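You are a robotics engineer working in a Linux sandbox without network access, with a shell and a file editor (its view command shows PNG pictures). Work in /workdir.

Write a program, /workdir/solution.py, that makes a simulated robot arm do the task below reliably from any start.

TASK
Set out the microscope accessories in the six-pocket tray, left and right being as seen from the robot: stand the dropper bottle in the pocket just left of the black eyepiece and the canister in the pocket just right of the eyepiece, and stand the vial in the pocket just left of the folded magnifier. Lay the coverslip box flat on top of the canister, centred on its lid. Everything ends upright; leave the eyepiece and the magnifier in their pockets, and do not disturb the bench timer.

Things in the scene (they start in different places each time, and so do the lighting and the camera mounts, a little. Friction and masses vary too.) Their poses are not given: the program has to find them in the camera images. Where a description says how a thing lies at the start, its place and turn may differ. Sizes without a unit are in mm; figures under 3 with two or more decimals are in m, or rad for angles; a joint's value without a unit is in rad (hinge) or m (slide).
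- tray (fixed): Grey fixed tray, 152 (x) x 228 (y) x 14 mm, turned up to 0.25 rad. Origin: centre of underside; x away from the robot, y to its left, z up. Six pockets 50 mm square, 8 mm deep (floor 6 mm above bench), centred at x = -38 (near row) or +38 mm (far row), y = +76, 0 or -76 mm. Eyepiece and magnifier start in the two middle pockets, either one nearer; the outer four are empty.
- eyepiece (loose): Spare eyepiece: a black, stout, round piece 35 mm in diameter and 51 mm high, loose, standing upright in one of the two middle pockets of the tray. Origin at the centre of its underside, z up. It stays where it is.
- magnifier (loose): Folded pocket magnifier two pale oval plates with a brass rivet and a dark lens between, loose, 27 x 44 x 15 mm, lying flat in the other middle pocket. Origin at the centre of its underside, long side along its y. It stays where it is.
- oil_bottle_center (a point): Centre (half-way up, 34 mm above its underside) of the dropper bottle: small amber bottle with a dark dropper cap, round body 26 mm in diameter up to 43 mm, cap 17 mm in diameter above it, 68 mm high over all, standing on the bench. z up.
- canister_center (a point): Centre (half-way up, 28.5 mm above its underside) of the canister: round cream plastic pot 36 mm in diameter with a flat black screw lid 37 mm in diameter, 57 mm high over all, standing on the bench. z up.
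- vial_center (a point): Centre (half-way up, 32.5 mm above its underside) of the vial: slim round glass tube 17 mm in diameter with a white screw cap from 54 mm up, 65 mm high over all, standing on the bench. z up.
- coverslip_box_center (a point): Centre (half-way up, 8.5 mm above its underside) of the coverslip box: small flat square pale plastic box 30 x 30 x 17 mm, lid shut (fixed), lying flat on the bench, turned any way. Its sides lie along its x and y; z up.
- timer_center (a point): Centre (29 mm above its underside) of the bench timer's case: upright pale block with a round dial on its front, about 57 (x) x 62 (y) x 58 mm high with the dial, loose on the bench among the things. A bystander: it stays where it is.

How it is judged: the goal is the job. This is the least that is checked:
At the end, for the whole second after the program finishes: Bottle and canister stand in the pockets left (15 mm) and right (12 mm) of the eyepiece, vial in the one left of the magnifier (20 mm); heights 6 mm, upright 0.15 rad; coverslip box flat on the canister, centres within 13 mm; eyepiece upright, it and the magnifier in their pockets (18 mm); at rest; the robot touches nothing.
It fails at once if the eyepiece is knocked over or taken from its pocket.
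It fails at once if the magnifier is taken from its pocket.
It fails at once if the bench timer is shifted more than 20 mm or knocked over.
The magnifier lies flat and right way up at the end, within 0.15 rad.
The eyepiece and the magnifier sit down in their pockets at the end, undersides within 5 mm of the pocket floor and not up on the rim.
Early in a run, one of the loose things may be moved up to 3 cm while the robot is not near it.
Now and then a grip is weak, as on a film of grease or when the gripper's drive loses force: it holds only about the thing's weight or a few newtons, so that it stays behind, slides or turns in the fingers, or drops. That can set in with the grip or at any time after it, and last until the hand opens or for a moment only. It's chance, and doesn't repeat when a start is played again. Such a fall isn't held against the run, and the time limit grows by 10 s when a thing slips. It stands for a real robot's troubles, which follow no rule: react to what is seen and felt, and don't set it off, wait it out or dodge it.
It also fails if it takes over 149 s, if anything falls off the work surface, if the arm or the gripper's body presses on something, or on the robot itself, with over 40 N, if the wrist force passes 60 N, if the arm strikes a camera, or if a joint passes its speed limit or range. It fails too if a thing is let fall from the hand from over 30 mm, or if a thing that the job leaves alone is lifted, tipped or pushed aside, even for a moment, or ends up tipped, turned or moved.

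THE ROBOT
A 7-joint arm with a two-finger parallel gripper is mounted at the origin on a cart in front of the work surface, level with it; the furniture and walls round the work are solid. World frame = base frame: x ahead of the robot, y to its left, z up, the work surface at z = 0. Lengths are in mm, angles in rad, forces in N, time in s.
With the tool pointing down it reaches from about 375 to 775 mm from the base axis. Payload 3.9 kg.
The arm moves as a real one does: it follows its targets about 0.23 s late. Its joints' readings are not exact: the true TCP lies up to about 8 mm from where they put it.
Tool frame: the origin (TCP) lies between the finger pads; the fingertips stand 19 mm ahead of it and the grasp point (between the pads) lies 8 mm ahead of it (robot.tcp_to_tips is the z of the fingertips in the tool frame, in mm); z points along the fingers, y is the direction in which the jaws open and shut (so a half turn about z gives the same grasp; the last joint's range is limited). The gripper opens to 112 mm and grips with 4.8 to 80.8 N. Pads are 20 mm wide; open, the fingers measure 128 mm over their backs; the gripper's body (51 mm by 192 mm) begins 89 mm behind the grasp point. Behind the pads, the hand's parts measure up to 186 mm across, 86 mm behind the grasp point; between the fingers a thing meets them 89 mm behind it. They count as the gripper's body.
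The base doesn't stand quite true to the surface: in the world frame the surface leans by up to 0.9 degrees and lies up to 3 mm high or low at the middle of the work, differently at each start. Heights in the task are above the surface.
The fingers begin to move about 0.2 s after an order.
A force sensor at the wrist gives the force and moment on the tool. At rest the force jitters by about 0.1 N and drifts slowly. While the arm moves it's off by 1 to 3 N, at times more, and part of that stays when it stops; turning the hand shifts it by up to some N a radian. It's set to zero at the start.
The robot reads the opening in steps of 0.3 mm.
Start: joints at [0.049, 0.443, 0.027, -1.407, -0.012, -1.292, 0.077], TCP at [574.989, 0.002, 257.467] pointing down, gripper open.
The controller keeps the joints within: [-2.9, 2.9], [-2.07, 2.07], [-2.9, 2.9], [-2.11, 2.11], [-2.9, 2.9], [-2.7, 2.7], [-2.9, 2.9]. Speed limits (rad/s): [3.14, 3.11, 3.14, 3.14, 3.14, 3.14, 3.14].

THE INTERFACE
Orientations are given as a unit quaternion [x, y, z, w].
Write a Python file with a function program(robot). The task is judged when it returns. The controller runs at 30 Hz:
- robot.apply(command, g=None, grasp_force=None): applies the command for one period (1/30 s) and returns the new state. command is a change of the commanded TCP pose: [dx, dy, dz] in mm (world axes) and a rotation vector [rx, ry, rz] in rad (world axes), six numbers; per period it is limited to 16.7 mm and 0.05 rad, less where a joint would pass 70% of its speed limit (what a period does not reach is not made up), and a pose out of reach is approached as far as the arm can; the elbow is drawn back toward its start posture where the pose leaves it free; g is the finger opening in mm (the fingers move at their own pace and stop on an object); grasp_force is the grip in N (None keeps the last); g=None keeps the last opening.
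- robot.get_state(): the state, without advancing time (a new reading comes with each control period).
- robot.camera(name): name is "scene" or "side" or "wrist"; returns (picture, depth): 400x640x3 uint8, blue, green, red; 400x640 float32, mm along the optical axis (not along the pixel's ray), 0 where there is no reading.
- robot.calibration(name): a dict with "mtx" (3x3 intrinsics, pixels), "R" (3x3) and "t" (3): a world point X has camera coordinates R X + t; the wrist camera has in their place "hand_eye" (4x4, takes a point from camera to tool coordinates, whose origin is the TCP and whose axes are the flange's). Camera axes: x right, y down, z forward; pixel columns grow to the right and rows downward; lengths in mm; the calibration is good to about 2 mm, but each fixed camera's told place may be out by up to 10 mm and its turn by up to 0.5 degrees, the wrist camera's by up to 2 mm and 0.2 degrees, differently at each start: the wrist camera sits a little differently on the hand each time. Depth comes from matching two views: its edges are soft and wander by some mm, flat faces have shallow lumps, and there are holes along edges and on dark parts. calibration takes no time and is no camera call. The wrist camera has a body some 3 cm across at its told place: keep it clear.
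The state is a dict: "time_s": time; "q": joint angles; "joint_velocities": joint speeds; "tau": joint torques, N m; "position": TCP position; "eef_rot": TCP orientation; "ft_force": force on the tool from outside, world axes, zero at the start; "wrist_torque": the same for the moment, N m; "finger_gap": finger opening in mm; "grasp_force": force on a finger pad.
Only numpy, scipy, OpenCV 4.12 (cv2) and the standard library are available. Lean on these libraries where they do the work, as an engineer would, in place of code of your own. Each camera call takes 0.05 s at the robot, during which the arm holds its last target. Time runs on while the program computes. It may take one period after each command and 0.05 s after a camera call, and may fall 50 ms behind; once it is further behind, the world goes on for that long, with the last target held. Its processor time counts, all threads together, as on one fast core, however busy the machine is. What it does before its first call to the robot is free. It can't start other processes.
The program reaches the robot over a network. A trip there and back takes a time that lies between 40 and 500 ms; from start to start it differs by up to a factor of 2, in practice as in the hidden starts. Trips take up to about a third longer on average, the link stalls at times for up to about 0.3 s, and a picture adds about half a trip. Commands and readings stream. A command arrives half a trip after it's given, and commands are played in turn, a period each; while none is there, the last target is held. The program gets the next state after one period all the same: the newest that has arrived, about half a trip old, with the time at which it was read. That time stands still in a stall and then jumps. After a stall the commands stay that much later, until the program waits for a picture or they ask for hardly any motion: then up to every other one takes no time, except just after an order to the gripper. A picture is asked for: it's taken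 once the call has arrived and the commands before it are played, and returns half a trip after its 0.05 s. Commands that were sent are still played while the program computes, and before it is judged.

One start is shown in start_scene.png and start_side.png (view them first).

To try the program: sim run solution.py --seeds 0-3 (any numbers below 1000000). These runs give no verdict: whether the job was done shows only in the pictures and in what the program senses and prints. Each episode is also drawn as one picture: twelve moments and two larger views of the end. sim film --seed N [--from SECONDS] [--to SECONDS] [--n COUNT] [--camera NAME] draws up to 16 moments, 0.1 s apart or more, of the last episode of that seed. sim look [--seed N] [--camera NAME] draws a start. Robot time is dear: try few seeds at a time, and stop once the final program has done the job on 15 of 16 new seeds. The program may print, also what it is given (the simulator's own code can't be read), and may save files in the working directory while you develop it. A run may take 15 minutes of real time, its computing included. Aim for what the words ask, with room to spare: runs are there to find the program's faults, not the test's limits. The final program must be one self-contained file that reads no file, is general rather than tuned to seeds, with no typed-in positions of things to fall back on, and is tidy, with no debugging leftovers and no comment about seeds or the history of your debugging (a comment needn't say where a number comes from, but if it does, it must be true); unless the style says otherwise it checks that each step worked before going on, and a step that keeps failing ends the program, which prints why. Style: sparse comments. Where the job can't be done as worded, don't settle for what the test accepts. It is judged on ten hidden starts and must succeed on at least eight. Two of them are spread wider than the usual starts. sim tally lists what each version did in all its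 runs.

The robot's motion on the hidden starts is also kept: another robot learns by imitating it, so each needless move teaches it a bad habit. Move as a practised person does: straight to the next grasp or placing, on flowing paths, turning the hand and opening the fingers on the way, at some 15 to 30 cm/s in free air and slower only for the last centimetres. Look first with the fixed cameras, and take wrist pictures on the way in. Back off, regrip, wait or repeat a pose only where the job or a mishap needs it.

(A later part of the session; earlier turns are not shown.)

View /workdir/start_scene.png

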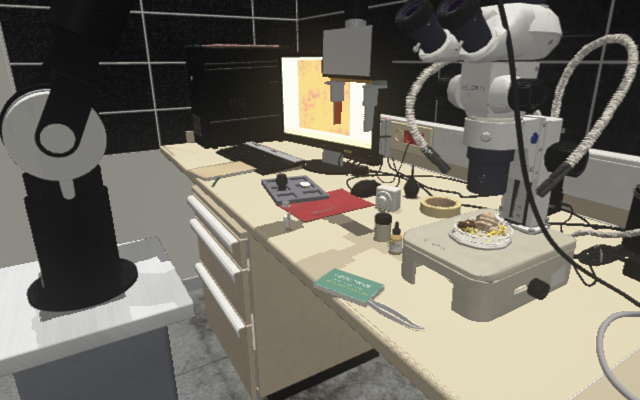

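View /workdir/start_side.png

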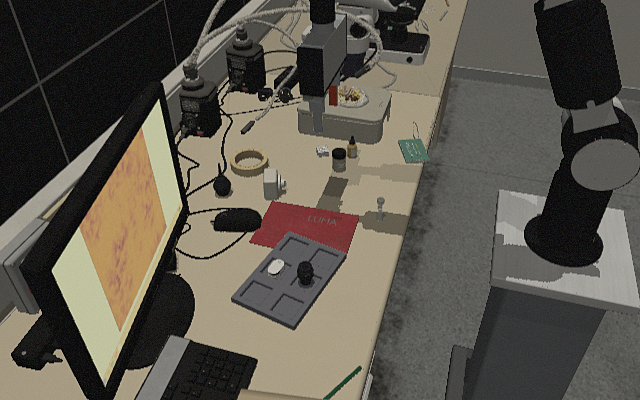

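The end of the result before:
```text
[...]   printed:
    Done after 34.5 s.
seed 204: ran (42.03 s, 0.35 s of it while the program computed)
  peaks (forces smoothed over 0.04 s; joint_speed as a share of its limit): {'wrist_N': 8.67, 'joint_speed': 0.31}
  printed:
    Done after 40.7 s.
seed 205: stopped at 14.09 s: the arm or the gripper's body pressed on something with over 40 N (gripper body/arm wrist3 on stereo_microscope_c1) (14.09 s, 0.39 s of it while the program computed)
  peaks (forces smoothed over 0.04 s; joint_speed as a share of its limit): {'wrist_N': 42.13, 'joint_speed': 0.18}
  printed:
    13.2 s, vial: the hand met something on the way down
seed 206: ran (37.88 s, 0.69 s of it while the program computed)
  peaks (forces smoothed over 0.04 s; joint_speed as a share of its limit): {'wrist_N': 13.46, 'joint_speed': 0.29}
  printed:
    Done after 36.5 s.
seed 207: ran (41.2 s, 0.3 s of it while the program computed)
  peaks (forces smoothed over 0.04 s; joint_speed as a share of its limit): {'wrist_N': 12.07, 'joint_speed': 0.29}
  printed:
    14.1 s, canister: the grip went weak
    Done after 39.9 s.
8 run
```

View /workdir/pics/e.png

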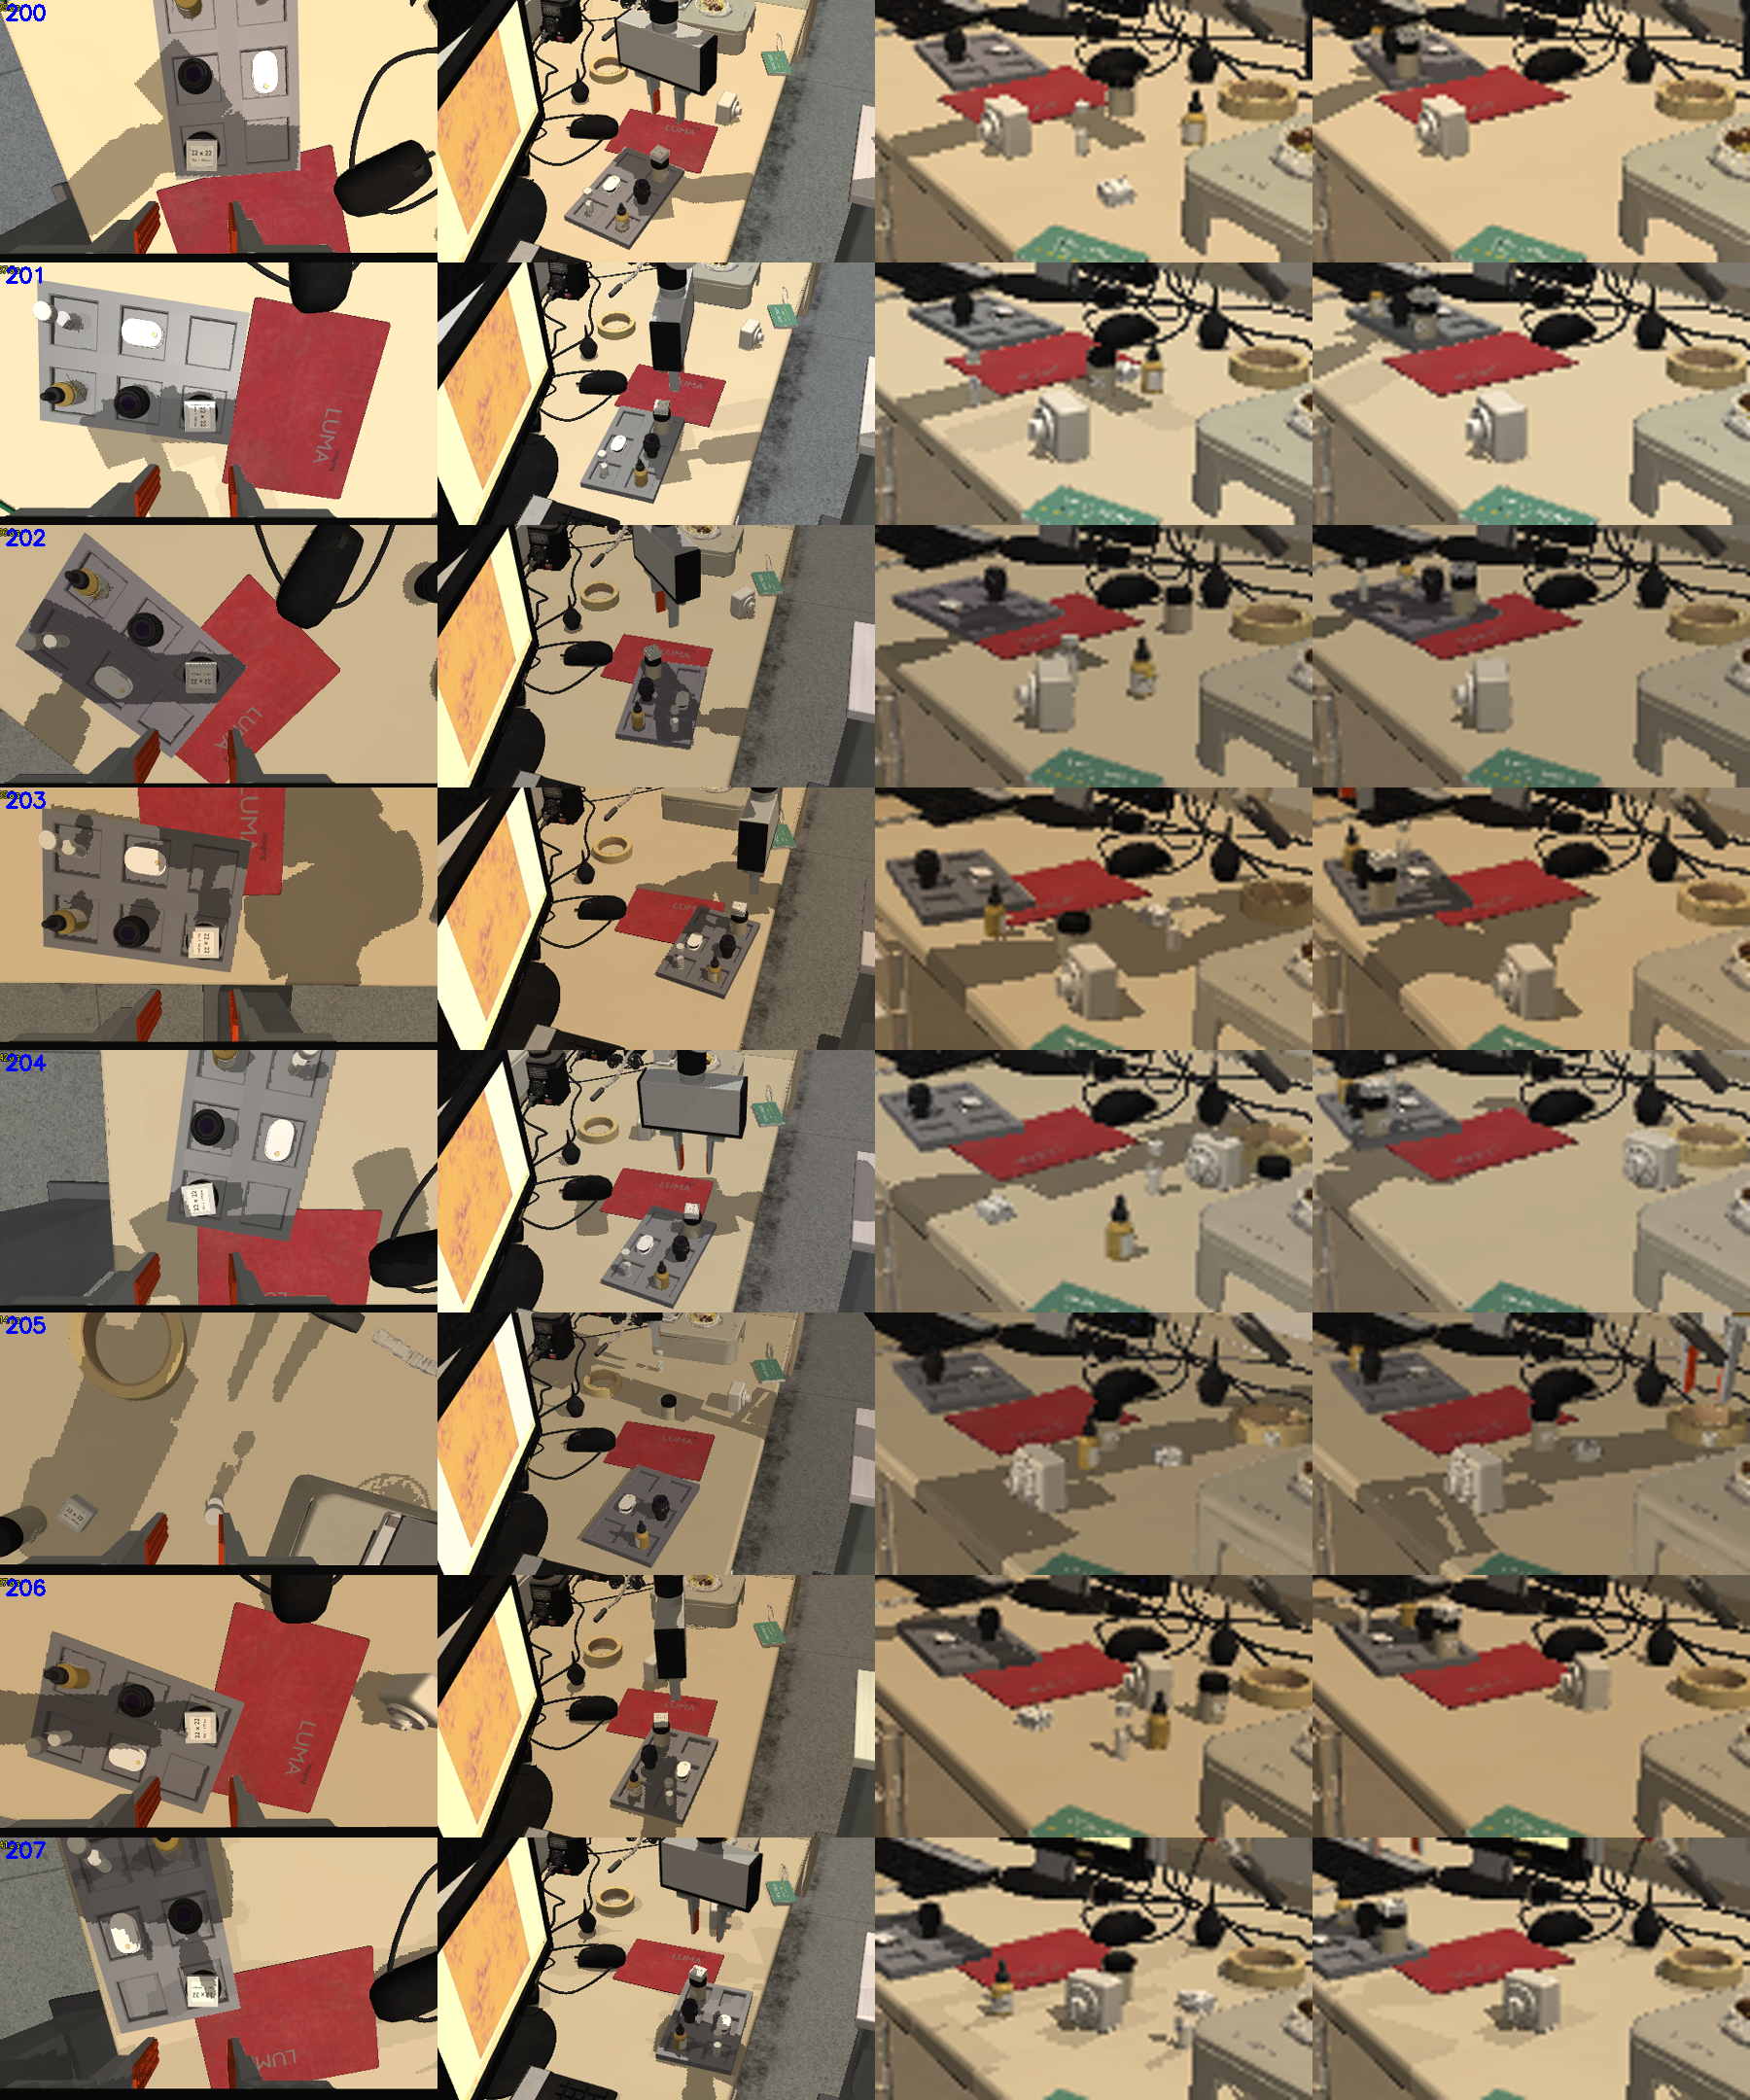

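```bash
cd /workdir && cat -n solution.py | sed -n 1,620p
```

```bash
cd /workdir && cat -n solution.py | sed -n 620,1200p
```

```bash
cd /workdir && sim film --seed 205 --from 11 --to 14.1 --n 6; cat rec_tail.py; cat dump.py; cat t2.py; cat rp.py; cat t1.py; ls d
```

```text
     1	"""Set out the microscope accessories in the six-pocket tray. Lengths in mm, angles in rad."""
     2	from dataclasses import dataclass
     3	
     4	import cv2
     5	import numpy as np
     6	from scipy.interpolate import CubicHermiteSpline
     7	from scipy.optimize import least_squares
     8	from scipy.spatial import cKDTree
     9	from scipy.spatial.transform import Rotation
    10	
    11	cv2.setNumThreads(1)
    12	
    13	PERIOD = 1 / 30
    14	UP = np.array([0., 0., 1.])
    15	TIME_LIMIT = 135.
    16	TRIES = 6
    17	
    18	CRUISE, CREEP, ACCEL = 280., 45., 800.
    19	MM_PER_RAD = (230., 330.)   # how much a turn and a tilt of the hand count towards the speed
    20	TRAVEL_HEIGHT = 125.
    21	GRIP_FORCE = 11.
    22	JAW_ROOM = 20.
    23	GRASP_POINT, TIP, PAD_HALF = 8., 19., 10.
    24	PICTURE_AGE = 0.1
    25	MAX_TILT = 1.1
    26	LEVER = 30.                 # angles are fitted as arcs of this radius
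    27	
    28	JOINT_SIGNS = (1, 1, 1, -1, 1, -1, 1)
    29	LINKS = np.array([[0, 76.4, 276.6], [0, 0, 465.6], [0, -68.7, 0], [0, 0, 386.9],
    30	                  [0, -46.3, 0], [0, 0, 332.4], [0, 0, 0]])
    31	WRIST_REACH = (440., 830.)
    32	WORK_AREA = np.array([[340., -330.], [850., 560.]])
    33	
    34	TRAY_HALF = np.array([76., 114.])
    35	TRAY_TOP, POCKET_FLOOR, POCKET_HALF = 14., 6., 25.
    36	ROW, COLUMN = 38., 76.
    37	
    38	
    39	@dataclass(frozen=True)
    40	class Shape:
    41	    height: float
    42	    radius: float
    43	    dark_top: bool
    44	    widths: tuple          # range of the width of its upper part, seen from any side
    45	    grip_height: float = 0.
    46	    parts: tuple = ()      # (radius, from, to) of the parts that show in depth
    47	
    48	    @property
    49	    def opening(self):
    50	        return 2 * self.radius + JAW_ROOM
    51	
    52	
    53	SHAPES = {
    54	    "canister": Shape(57, 18.5, True, (27, 44), 33, ((18.3, 0, 57),)),
    55	    "bottle": Shape(68, 13, True, (6, 23), 28, ((12.2, 0, 34), (10, 34, 37), (7.3, 37, 52), (3.3, 52, 68))),
    56	    "vial": Shape(65, 8.5, False, (8, 24), 38, ((6.5, 0, 28), (8.3, 19, 37), (8.3, 53, 65))),
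    57	    "box": Shape(17, 15, False, (22, 48), 14, ((15, 0, 17),)),
    58	    "timer": Shape(58, 42, False, (32, 85)),
    59	}
    60	
    61	
    62	class GiveUp(Exception):
    63	    """The job cannot go on."""
    64	
    65	
    66	class Mishap(Exception):
    67	    """A step failed in a way that a new look and another try may mend."""
    68	
    69	
    70	@dataclass
    71	class Thing:
    72	    base: np.ndarray       # centre of its underside
    73	    axis: np.ndarray       # from underside to top
    74	    yaw: float = 0.        # of its sides, if it is not round
    75	    sure: bool = False     # seen by the wrist camera
    76	    points: np.ndarray = None
    77	
    78	    def flip(self, height):
    79	        self.base, self.axis = self.base + height * self.axis, -self.axis
    80	
    81	
    82	@dataclass
    83	class Hold:
    84	    base: np.ndarray       # the thing's underside in the tool frame
    85	    tilt: float            # hand tilt at which the thing is upright
    86	    gap: float
    87	    tight: bool = False    # taken from close beside something else
    88	
    89	
    90	# ---------------------------------------------------------------- geometry
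    91	
    92	def attitude(yaw, tilt):
    93	    return Rotation.from_euler("xyz", [np.pi, tilt, yaw]).as_matrix()
    94	
    95	
    96	def rot_z(yaw):
    97	    return Rotation.from_euler("z", yaw).as_matrix()
    98	
    99	
   100	def length(v):
   101	    return np.linalg.norm(v, axis=-1)
   102	
   103	
   104	def forward_kinematics(q):
   105	    position, turn = np.zeros(3), np.eye(3)
   106	    for i, link in enumerate(LINKS):
   107	        turn = turn @ Rotation.from_euler("zy"[i % 2], JOINT_SIGNS[i] * q[i]).as_matrix()
   108	        position = position + turn @ link
   109	    return position, turn @ rot_z(np.pi)
   110	
   111	
   112	def thin(points, count):
   113	    return points[::max(1, len(points) // count)]
   114	
   115	
   116	def voxels(points, size, min_count=1):
   117	    cells = np.floor(points / size).astype(np.int64) + 1024
   118	    _, first, counts = np.unique(cells @ [1 << 22, 1 << 11, 1], return_index=True, return_counts=True)
   119	    return points[first[counts >= min_count]]
   120	
   121	
   122	def box_distance(offsets):
   123	    """Signed distance to a box, from the offsets beyond its faces along the last axis."""
   124	    return length(np.maximum(offsets, 0)) + np.minimum(offsets.max(axis=-1), 0)
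   125	
   126	
   127	def surface_distance(kind, points, base, axis, jaw=None):
   128	    """Signed distance to a thing's surface. The box counts as endless along the jaw direction."""
   129	    along = (points - base) @ axis
   130	    if kind == "box":
   131	        across = np.abs((points - base) @ np.cross(jaw, axis))
   132	    else:
   133	        across = length(points - base - along[:, None] * axis)
   134	    radius, low, high = np.array(SHAPES[kind].parts).T[:, :, None]
   135	    gaps = box_distance(np.stack([across - radius, np.abs(along - (low + high) / 2) - (high - low) / 2], axis=-1))
   136	    return gaps[np.abs(gaps).argmin(axis=0), np.arange(len(points))]
   137	
   138	
   139	def robust_fit(residual, start, scale=1.):
   140	    """Returns the parameters and the share of the residuals that they explain."""
   141	    start = np.asarray(start, float)
   142	    fit = least_squares(lambda step: residual(start + step), np.zeros(len(start)), loss="cauchy",
   143	                        f_scale=scale, max_nfev=20, ftol=1e-3)
   144	    return start + fit.x, np.mean(np.abs(fit.fun) < 2 * scale)
   145	
   146	
   147	def outline(base, radius, height):
   148	    angles = np.linspace(0, 2 * np.pi, 16, endpoint=False)
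   149	    return base + np.c_[radius * np.cos(angles), radius * np.sin(angles), np.full(16, height)]
   150	
   151	
   152	# ---------------------------------------------------------------- seeing
   153	
   154	class View:
   155	    """One picture as world points with their brightness and their height above the bench."""
   156	
   157	    def __init__(self, picture, depth, mtx, turn, origin, hand=None):
   158	        self.origin, self.hand = origin, hand
   159	        kernel = np.ones((3, 3), np.uint8)
   160	        jump = cv2.dilate(depth, kernel) - cv2.erode(np.where(depth > 0, depth, np.float32(1e4)), kernel)
   161	        v, u = np.nonzero((depth > 0) & (jump < 0.045 * depth) & (depth > 100))
   162	        rays = (turn @ np.linalg.inv(mtx)).astype(np.float32)
   163	        d = depth[v, u]
   164	        x, y, z = rays @ np.array([u * d, v * d, d], np.float32) + origin[:, None].astype(np.float32)
   165	        (x0, y0), (x1, y1) = WORK_AREA
   166	        keep = np.flatnonzero((x > x0) & (x < x1) & (y > y0) & (y < y1) & (z > -35))
   167	        self.points = np.stack([x[keep], y[keep], z[keep]], axis=1)
   168	        self.picture, self.pixels = picture, (v[keep], u[keep])
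   169	        self.colour = picture[self.pixels]
   170	        self.fit_bench()
   171	        self.height = self.points[:, 2] - self.bench(self.points)
   172	
   173	    def fit_bench(self):
   174	        points, colour = thin(self.points, 4000), thin(self.colour, 4000).astype(float)
   175	        usable = (points[:, 2] < 30) & (colour[:, 1] > 0.7 * colour[:, 2])
   176	        points, colour = points[usable].astype(float), colour[usable]
   177	        if len(points) < 100:
   178	            raise Mishap("the bench is not in view")
   179	        design = np.c_[points[:, :2], np.ones(len(points))]
   180	        keep = points[:, 2] < np.percentile(points[:, 2], 20) + 12
   181	        for _ in range(8):
   182	            self.plane = np.linalg.lstsq(design[keep], points[keep, 2], rcond=None)[0]
   183	            error = points[:, 2] - design @ self.plane
   184	            spread = 1.5 * np.median(np.abs(error[keep]))
   185	            keep = (error > -4 * spread) & (error < 2 * spread)
   186	        self.bench_shade = np.percentile(colour[keep].mean(axis=1), 70)
   187	
   188	    def bench(self, points):
   189	        return points[..., :2] @ self.plane[:2] + self.plane[2]
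   190	
   191	    def at(self, place, height=0.):
   192	        return np.r_[place[:2], self.bench(place) + height]
   193	
   194	    def shade(self, index):
   195	        return self.colour[index].mean(axis=1) / self.bench_shade
   196	
   197	    def blobs(self, mask, reach):
   198	        """Index arrays of the masked points that hang together as seen from above."""
   199	        index = np.flatnonzero(mask)
   200	        cell = 2. if self.hand else 4.
   201	        i, j = ((self.points[index, :2] - WORK_AREA[0]) / cell).astype(int).T
   202	        counts = np.zeros((np.diff(WORK_AREA, axis=0)[0] / cell).astype(int) + 1, np.float32)
   203	        np.add.at(counts, (i, j), 1)
   204	        solid = (counts > 0) & (cv2.boxFilter(counts, -1, (3, 3), normalize=False) >= (7 if self.hand else 3))
   205	        size = int(reach / cell) + 1
   206	        grown = cv2.dilate(solid.astype(np.uint8), np.ones((size, size), np.uint8))
   207	        labels = (cv2.connectedComponents(grown)[1] * solid)[i, j]
   208	        return [index[labels == k] for k in np.flatnonzero(np.bincount(labels, minlength=1) >= 8) if k]
   209	
   210	
   211	class Tray:
   212	    def __init__(self, centre, yaw, lift=0.):
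   213	        self.centre, self.yaw, self.lift = np.asarray(centre, float), yaw, lift
   214	
   215	    def local(self, points):
   216	        c, s = np.cos(self.yaw), np.sin(self.yaw)
   217	        return (points[..., :2] - self.centre) @ np.array([[c, -s], [s, c]])
   218	
   219	    def world(self, local):
   220	        return self.centre + rot_z(self.yaw)[:2, :2] @ local
   221	
   222	    def covers(self, points, margin):
   223	        return np.all(np.abs(self.local(points)) < TRAY_HALF + margin, axis=-1)
   224	
   225	    def relief(self, points, blur):
   226	        x, y = np.abs(self.local(points)).T
   227	        outside = np.maximum(x - TRAY_HALF[0], y - TRAY_HALF[1])
   228	        from_pocket = np.maximum(np.abs(x - ROW), np.minimum(y, np.abs(y - COLUMN))) - POCKET_HALF
   229	        solid, hollow = 0.5 - 0.5 * np.tanh(np.array([outside, from_pocket]) / blur)
   230	        return (TRAY_TOP + self.lift) * solid - (TRAY_TOP - POCKET_FLOOR) * hollow
   231	
   232	    def refined(self, view):
   233	        """The tray fitted to a view; what the view does not show stays as it was."""
   234	        low = np.flatnonzero(view.height < TRAY_TOP + 5)[::3 if view.hand else 1]
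   235	        low = thin(low[self.covers(view.points[low], 20)], 2500)
   236	        points, height = view.points[low].astype(float), view.height[low]
   237	        pose = np.r_[self.centre, 100 * self.yaw, 0.]
   238	        for blur, scale in ((5., 3.), (1.5, 1.5)) if view.hand else ((5., 3.),):
   239	            def residual(p, before=pose):
   240	                relief = Tray(p[:2], p[2] / 100, p[3]).relief(points, blur)
   241	                return np.r_[relief - height, 0.3 * (p - before)]
   242	            pose, share = robust_fit(residual, pose, scale)
   243	        tray = Tray(pose[:2], pose[2] / 100, pose[3])
   244	        return tray if share > 0.7 and tray.covers(points, 0).sum() > 200 else self
   245	
   246	    @staticmethod
   247	    def search(view):
   248	        cell = 4.
   249	        low = view.height < TRAY_TOP + 8
   250	        bins = [np.arange(lo, hi, cell) for lo, hi in WORK_AREA.T]
   251	        total, count = (cv2.blur(np.histogram2d(*view.points[low, :2].T, bins, weights=w)[0], (2, 2))
   252	                        for w in (view.height[low], None))
   253	        relief = (total / np.maximum(count, 1e-6)).astype(np.float32)
   254	        pad = 10
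   255	        relief = np.pad(relief, pad)
   256	        grid = cell * np.moveaxis(np.mgrid[-28:29, -36:37], 0, -1)
   257	        best = (0.5, None)
   258	        for yaw in np.linspace(-0.4, 0.4, 9):
   259	            template = Tray((0, 0), yaw).relief(grid.reshape(-1, 2), 4.).reshape(grid.shape[:2])
   260	            match = cv2.matchTemplate(relief, template.astype(np.float32), cv2.TM_CCOEFF_NORMED)
   261	            _, score, _, (j, i) = cv2.minMaxLoc(match)
   262	            if score > best[0]:
   263	                best = (score, Tray(WORK_AREA[0] + cell * (np.array([i, j]) - pad) - grid[0, 0], yaw))
   264	        return best[1] and best[1].refined(view)
   265	
   266	
   267	def timer_points(view, centre, heading):
   268	    """Points on the timer's case, dial and knob. An unseen dial is put on each side that may hide it."""
   269	    turn = rot_z(heading)
   270	    x, y, z = ((view.points[view.height > 22] - centre) @ turn).T
   271	    votes = {side: np.sum((np.abs(side * x - 30) < 7) & (np.abs(y) < 14) & (z < 45)) for side in (1, -1)}
   272	    sides = [side for side in votes if votes[side] > 0.3 * max(*votes.values(), 60)]
   273	    sides = sides or [side for side in votes if side * (view.origin - centre) @ turn[:, 0] < 30]
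   274	    points = [[x, y, 58] for x in np.linspace(-19, 19, 8) for y in np.linspace(-31, 31, 12)]
   275	    for x, radius in ((24, 23), (29, 11), (33, 11), (37, 6)):
   276	        points += [[side * x, radius * np.cos(a), 29 + radius * np.sin(a)]
   277	                   for side in sides for a in np.linspace(0, np.pi, 9)]
   278	    return centre + np.array(points) @ turn.T
   279	
   280	
   281	def standing_things(view, free):
   282	    """Lists (misfit, kind, thing) for the upright things on the bench among the free points."""
   283	    found = []
   284	    layers = (42, 95, ("canister", "bottle", "vial", "timer")), (9, 24 if view.hand else 95, ("box",))
   285	    for floor, ceiling, kinds in layers:
   286	        for blob in view.blobs(free & (view.height > floor) & (view.height < ceiling), 3):
   287	            points, height = view.points[blob].astype(float), view.height[blob]
   288	            top = np.percentile(height, 95)
   289	            crown = height > top - (3 if view.hand else 7)
   290	            middle = points[crown].mean(axis=0)
   291	            sideways = np.cross(middle - view.origin, UP)
   292	            width = np.ptp(np.percentile(points @ sideways / length(sideways), [2, 98]))
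   293	            span = 2 * np.percentile(length(points[:, :2] - middle[:2]), 90)
   294	            dark = np.median(view.shade(blob[crown])) < 0.47
   295	            _, green, red = np.median(view.colour[blob[crown]], axis=0)
   296	            if not dark and not 0.7 * green < red < 1.4 * green:
   297	                continue
   298	            if np.any(middle[:2] < WORK_AREA[0] + 25) or np.any(middle[:2] > WORK_AREA[1] - 25):
   299	                continue
   300	            for kind in kinds:
   301	                shape = SHAPES[kind]
< truncated lines 302-351 >
...s to the points above the lowest height. None if not seen."""
   352	    shape = SHAPES[kind]
   353	    position, turn = view.hand
   354	    points = (view.points[view.height > lowest] - position) @ turn
   355	    points = points[(np.abs(points[:, 1]) < hold.gap / 2 - 3) & (points[:, 2] > -60)
   356	                    & (length(points - GRASP_POINT * UP) < shape.height + 15)]
   357	    if len(points) < 30:
   358	        return None
   359	    points = thin(points, 400)
   360	    jaw = np.array([0., 1., 0.])
   361	
   362	    def unpack(p):
   363	        return np.array([p[0], 0, p[1]]), attitude(0, p[2] / LEVER).T @ UP
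   364	
   365	    def attempt(start):
   366	        def residual(p):
   367	            return np.r_[surface_distance(kind, points, *unpack(p), jaw), 0.1 * (p - start)]
   368	        return robust_fit(residual, start)
   369	
   370	    pose, share = attempt(np.array([hold.base[0], hold.base[2], LEVER * hold.tilt]))
   371	    if share < 0.85:
   372	        for tilt in hold.tilt + np.array([0, 0.5, -0.5, 1, -1, 1.5, -1.5]):
   373	            axis = attitude(0, tilt).T @ UP
   374	            x, _, z = np.median(points, axis=0) - 0.7 * shape.height * axis
   375	            other = attempt(np.array([x, z, LEVER * tilt]))
   376	            if other[1] > share + 0.05:
   377	                pose, share = other
   378	    return Hold(unpack(pose)[0], pose[2] / LEVER, hold.gap) if share > 0.6 else None
   379	
   380	
   381	def label_side(view, box):
   382	    """+1 if the box's printed lid is at the end its axis points to, -1 if it is at the other."""
   383	    half = SHAPES["box"].height / 2
   384	    middle = box.base + half * box.axis
   385	    side = np.sign((view.origin - middle) @ box.axis)
   386	    face = length(view.points - (middle + side * half * box.axis)) < 8
   387	    grey = cv2.cvtColor(view.picture, cv2.COLOR_BGR2GRAY)
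   388	    ink = 1 - grey / np.maximum(cv2.morphologyEx(grey, cv2.MORPH_CLOSE, np.ones((5, 5), np.uint8)), 1)
   389	    return side if np.sum(ink[view.pixels][face] > 0.14) > 0.05 * face.sum() else -side
   390	
   391	
   392	def fallen_thing(view, kind, free):
   393	    """Finds a thing in any attitude among the free points. None if nothing fits."""
   394	    shape = SHAPES[kind]
   395	    best = (0.65, None)
   396	    for blob in view.blobs(free & (view.height < 100), 30 if kind == "vial" else 4):
   397	        if len(blob) < 60:
   398	            continue
   399	        blob = thin(blob, 300)
   400	        points = view.points[blob].astype(float)
   401	        centre, sides, angle = cv2.minAreaRect(points[:, :2].astype(np.float32))
   402	        if not 1.3 * shape.radius < max(sides) < np.hypot(shape.height, 2 * shape.radius) + 10:
   403	            continue
   404	        heading = np.radians(angle) + (np.pi / 2 if (sides[0] < sides[1]) != (kind == "box") else 0)
   405	        top = np.percentile(points[:, 2], 97)
   406	        shade = view.shade(blob)
   407	        dark = shade < min(0.47, np.percentile(shade, 5) + 0.15)
   408	        last = (np.pi / 2, 0) if kind == "box" else (0, np.pi)
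   409	        for swing, lean in ((0, 0), (0, np.pi / 2), (0, -np.pi / 2), last):
   410	            def unpack(p):
   411	                turn = Rotation.from_euler("ZY", p[3:] / LEVER).as_matrix()
   412	                return p[:3] - turn[:, 2] * shape.height / 2, turn[:, 2], turn[:, 1]
   413	
   414	            depth = shape.radius if abs(lean) == np.pi / 2 else shape.height / 2
   415	            start = np.r_[centre, top - depth, LEVER * (heading + swing), LEVER * lean]
   416	            if start[2] - depth < view.bench(start) - 5:
   417	                continue
   418	            pose, share = robust_fit(
   419	                lambda p: np.r_[surface_distance(kind, points, *unpack(p)), 0.1 * (p - start)], start, 0.8)
   420	            base, axis, jaw = unpack(pose)
   421	            along = (points - base) @ axis
   422	            if shape.dark_top:
   423	                share *= np.mean(dark == (along > 41))
   424	            if abs(axis[2]) < 0.7:
   425	                share *= min(1, np.ptp(along) / (0.8 * shape.height))
   426	            elif kind == "box":
   427	                face = points[along > min(shape.height - 2, np.median(along))] @ np.c_[jaw, np.cross(jaw, axis)]
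   428	                share *= min(1, *np.ptp(np.percentile(face, [3, 97], axis=0), axis=0) / 24)
   429	            if share > best[0]:
   430	                best = (share + 0.02, Thing(base, axis, pose[3] / LEVER, True, voxels(points, 5)))
   431	    return best[1]
   432	
   433	
   434	# ---------------------------------------------------------------- moving
   435	
   436	def trajectory(waypoints, slow_start, slow_end):
   437	    """Poses (x, y, z, yaw, tilt), one per period, along the waypoints with rounded corners."""
   438	    scale = np.array([1, 1, 1, *MM_PER_RAD])
   439	    corners = [waypoints[0] * scale]
   440	    for pose in waypoints[1:]:
   441	        if length(pose * scale - corners[-1]) > 0.05:
   442	            corners.append(pose * scale)
   443	    if len(corners) < 2:
   444	        return []
   445	    path, u = [corners[0]], np.linspace(0, 1, 12)[:, None]
   446	    for a, b, c in zip(corners, corners[1:], corners[2:]):
   447	        before = b + (a - b) * min(0.45, 40 / length(a - b))
   448	        after = b + (c - b) * min(0.45, 60 / length(c - b))
   449	        path.extend((1 - u) ** 2 * before + 2 * u * (1 - u) * b + u ** 2 * after)
   450	    path = np.array(path + [corners[-1]])
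   451	    knots = np.r_[0, np.cumsum(length(np.diff(path, axis=0)))]
   452	    s = np.linspace(0, knots[-1], 400)
   453	    left = knots[-1] - s
   454	    speed = np.minimum(CRUISE, np.sqrt(2 * ACCEL * np.minimum(s, 0.6 * left)) + 3)
   455	    for zone, distance in ((slow_start, s), (slow_end, left)):
   456	        if zone:
   457	            speed = np.minimum(speed, np.sqrt(CREEP ** 2 + 2 * ACCEL * np.maximum(distance - zone, 0)))
   458	    times = np.r_[0, np.cumsum(2 * np.diff(s) / (speed[1:] + speed[:-1]))]
   459	    s = np.interp(np.linspace(0, times[-1], int(times[-1] / PERIOD) + 2)[1:], times, s)
   460	    return np.array([np.interp(s, knots, column) for column in path.T]).T / scale
   461	
   462	
   463	class Arm:
   464	    """Keeps the commanded pose (x, y, z, yaw, tilt) and takes pictures."""
   465	
   466	    def __init__(self, robot):
   467	        self.robot = robot
   468	        self.state = robot.get_state()
   469	        self.turn = Rotation.from_quat(self.state["eef_rot"])
   470	        self.pose = np.r_[self.state["position"], 0., 0.]
   471	        self.velocity = np.zeros(5)
   472	        self.opening = None
   473	        self.quickest_shot = np.inf
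   474	        self.calibration = {name: robot.calibration(name) for name in ("scene", "side", "wrist")}
   475	        self.hand_eye = np.array(self.calibration["wrist"]["hand_eye"], float)
   476	
   477	    def step(self, pose=None):
   478	        pose = self.pose if pose is None else pose
   479	        turn = Rotation.from_matrix(attitude(*pose[3:]))
   480	        command = np.r_[pose[:3] - self.pose[:3], (turn * self.turn.inv()).as_rotvec()]
   481	        self.state = self.robot.apply(command, self.opening, GRIP_FORCE)
   482	        self.velocity, self.pose, self.turn = pose - self.pose, np.array(pose), turn
   483	
   484	    def wait(self, seconds, until=lambda: False):
   485	        for _ in range(round(seconds / PERIOD)):
   486	            if until():
   487	                return True
   488	            self.step()
   489	        return until()
   490	
   491	    def move(self, *waypoints, slow_start=0, slow_end=0, stop=lambda: False):
   492	        """Follows the waypoints. Returns False if the stop condition cut the move short."""
   493	        for pose in trajectory([self.pose, *waypoints], slow_start, slow_end):
   494	            self.step(pose)
   495	            if stop():
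   496	                return False
   497	        return True
   498	
   499	    def brake(self):
   500	        for share in (0.8, 0.7, 0.6, 0.4):
   501	            self.step(self.pose + share * self.velocity)
   502	
   503	    def measured(self):
   504	        return self.state["position"], Rotation.from_quat(self.state["eef_rot"]).as_matrix()
   505	
   506	    def unload(self, rise=0.):
   507	        """Takes the commanded height back to where the arm really is."""
   508	        goal = raised(self.pose, self.state["position"][2] + rise)
   509	        for pose in np.linspace(self.pose, goal, int(length(goal - self.pose) / 12) + 2)[1:]:
   510	            self.step(pose)
   511	
   512	    def settle(self):
   513	        """Comes to rest and makes up for any motion that the controller left out."""
   514	        self.wait(0.5)
   515	        self.wait(1., lambda: np.abs(self.state["joint_velocities"]).max() < 0.04)
   516	        position, turn = self.measured()
   517	        missing = (self.turn * Rotation.from_matrix(turn).inv()).as_rotvec()
   518	        if length(position - self.pose[:3]) > 4 or length(missing) > 0.02:
   519	            steps = int(max(length(position - self.pose[:3]) / 4, length(missing) / 0.02)) + 1
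   520	            for _ in range(steps):
   521	                self.state = self.robot.apply(np.r_[self.pose[:3] - position, missing] / steps)
   522	            self.wait(0.7)
   523	
   524	    def shoot(self, name):
   525	        """The picture and depth, the states before and after, and whether the link stalled meanwhile."""
   526	        before = self.robot.get_state()
   527	        picture, depth = self.robot.camera(name)
   528	        after = self.state = self.robot.get_state()
   529	        took = after["time_s"] - before["time_s"]
   530	        self.quickest_shot = min(self.quickest_shot, took)
   531	        return picture, depth, before, after, took > 1.4 * self.quickest_shot + 0.1
   532	
   533	    def fixed_view(self, name):
   534	        calibration = self.calibration[name]
   535	        turn = np.array(calibration["R"]).T
   536	        return View(*self.shoot(name)[:2], calibration["mtx"], turn, -turn @ calibration["t"])
   537	
   538	    def wrist_view(self):
   539	        """A wrist picture, placed by where the hand was when it was taken."""
   540	        picture, depth, before, after, stalled = self.shoot("wrist")
   541	        if stalled and length(after["position"] - before["position"]) > 3:
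   542	            picture, depth, before, after, _ = self.shoot("wrist")
   543	        q = after["q"]
   544	        if after["time_s"] - before["time_s"] > PICTURE_AGE:
   545	            samples = [[state[key] for state in (before, after)] for key in ("time_s", "q", "joint_velocities")]
   546	            q = CubicHermiteSpline(*samples)(after["time_s"] - PICTURE_AGE)
   547	        position, turn = forward_kinematics(q)
   548	        return View(picture, depth, self.calibration["wrist"]["mtx"], turn @ self.hand_eye[:3, :3],
   549	                    position + turn @ self.hand_eye[:3, 3], (position, turn))
   550	
   551	    def look(self, at_rest=False):
   552	        if at_rest or abs(self.pose[4]) > 0.55:
   553	            self.settle()
   554	        self.wait(0.13)
   555	        return self.wrist_view()
   556	
   557	    def centre_camera(self, view):
   558	        """Corrects the camera's sideways place on the hand by the two red pads."""
   559	        position, turn = view.hand
   560	        near = np.flatnonzero(view.points[:, 2] > position[2] - TIP)
   561	        tool = (view.points[near] - position) @ turn
   562	        red = (view.colour[near, 2] > 2. * view.colour[near, 1]) & (np.abs(tool[:, 0]) < 7) & (tool[:, 2] > -25)
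   563	        pads = [tool[red & (side * tool[:, 1] > 0), 1] for side in (1, -1)]
   564	        if min(map(len, pads)) > 30:
   565	            self.hand_eye[1, 3] -= np.clip(np.mean([np.median(pad) for pad in pads]), -3, 3)
   566	
   567	
   568	def wrist_frame(pose):
   569	    """With the elbow up: the wrist's centre, its distance from the shoulder, and the forearm's direction."""
   570	    shoulder, upper, fore, hand = LINKS[[0, 1, 3, 5], 2]
   571	    wrist = pose[:3] - hand * attitude(*pose[3:])[:, 2]
   572	    reach = length(wrist - shoulder * UP)
   573	    pitch = np.arcsin((wrist[2] - shoulder) / reach) \
   574	        - np.arccos(np.clip((reach ** 2 + fore ** 2 - upper ** 2) / (2 * reach * fore), -1, 1))
   575	    return wrist, reach, np.r_[np.cos(pitch) * wrist[:2] / length(wrist[:2]), np.sin(pitch)]
   576	
   577	
   578	def crowding(pose, opening, obstacles):
   579	    """How far the obstacles reach into the room wanted round the hand and the wrist, as a cost."""
   580	    half = opening / 2
   581	    # Rows: fingertips, fingers, body, camera, flange. Columns: centre x, y, z, half sizes, room wanted.
   582	    parts = np.array([[0, 0, -7, 10, half + 10, 26, 12],
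   583	                      [0, 0, -55, 16, half + 22, 23, 12],
   584	                      [0, 0, -134, 26, 96, 56, 28],
   585	                      [56, 0, -172, 30, 34, 18, 28],
   586	                      [0, 0, -285, 32, 32, 95, 20]])
   587	    turn = attitude(*pose[3:])
   588	    points = (obstacles - pose[:3]) @ turn
   589	    points = points[(np.abs(points[:, 0]) < 120) & (np.abs(points[:, 1]) < 130) & (points[:, 2] < TIP + 12)]
   590	    gaps = box_distance(np.abs(points[:, None] - parts[:, :3]) - parts[:, 3:6]).min(axis=0, initial=np.inf)
   591	
   592	    # The wrist joint's housing and the forearm stand out to one side.
   593	    wrist, _, forearm = wrist_frame(pose)
   594	    side = np.cross(forearm, turn[:, 2])
   595	    centres = wrist + 65 * side / length(side) - np.outer([0, 100], forearm)
   596	    points = obstacles[length(obstacles - wrist) < 220]
   597	    housing = length(points[:, None] - centres).min(initial=np.inf) - 50
   598	    return max(0, 1 - housing / 35, *(1 - gaps / parts[:, 6])) ** 2
   599	
   600	
   601	def awkwardness(pose):
   602	    """Cost of a pose near the limits of the elbow or of the last joint, or with the wrist nearly straight."""
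   603	    wrist, reach, forearm = wrist_frame(pose)
   604	    twist = abs(pose[3] - np.arctan2(wrist[1], wrist[0]))
   605	    bend = length(np.cross(forearm, attitude(*pose[3:])[:, 2]))
   606	    return (max(0, WRIST_REACH[0] - reach, reach - WRIST_REACH[1]) / 3
   607	            + 20 * max(0, twist - 2.2) + 20 * max(0, 0.4 - bend))
   608	
   609	
   610	def fingertip_drop(tilt):
   611	    """How far the lowest corner of the fingertips is below the TCP."""
   612	    return TIP * np.cos(tilt) + PAD_HALF * abs(np.sin(tilt))
   613	
   614	
   615	def raised(pose, z):
   616	    return np.r_[pose[:2], max(z, pose[2]), pose[3:]]
   617	
   618	
   619	def backed_off(pose, z):
   620	    """The pose drawn back along the fingers up to the height z."""
```

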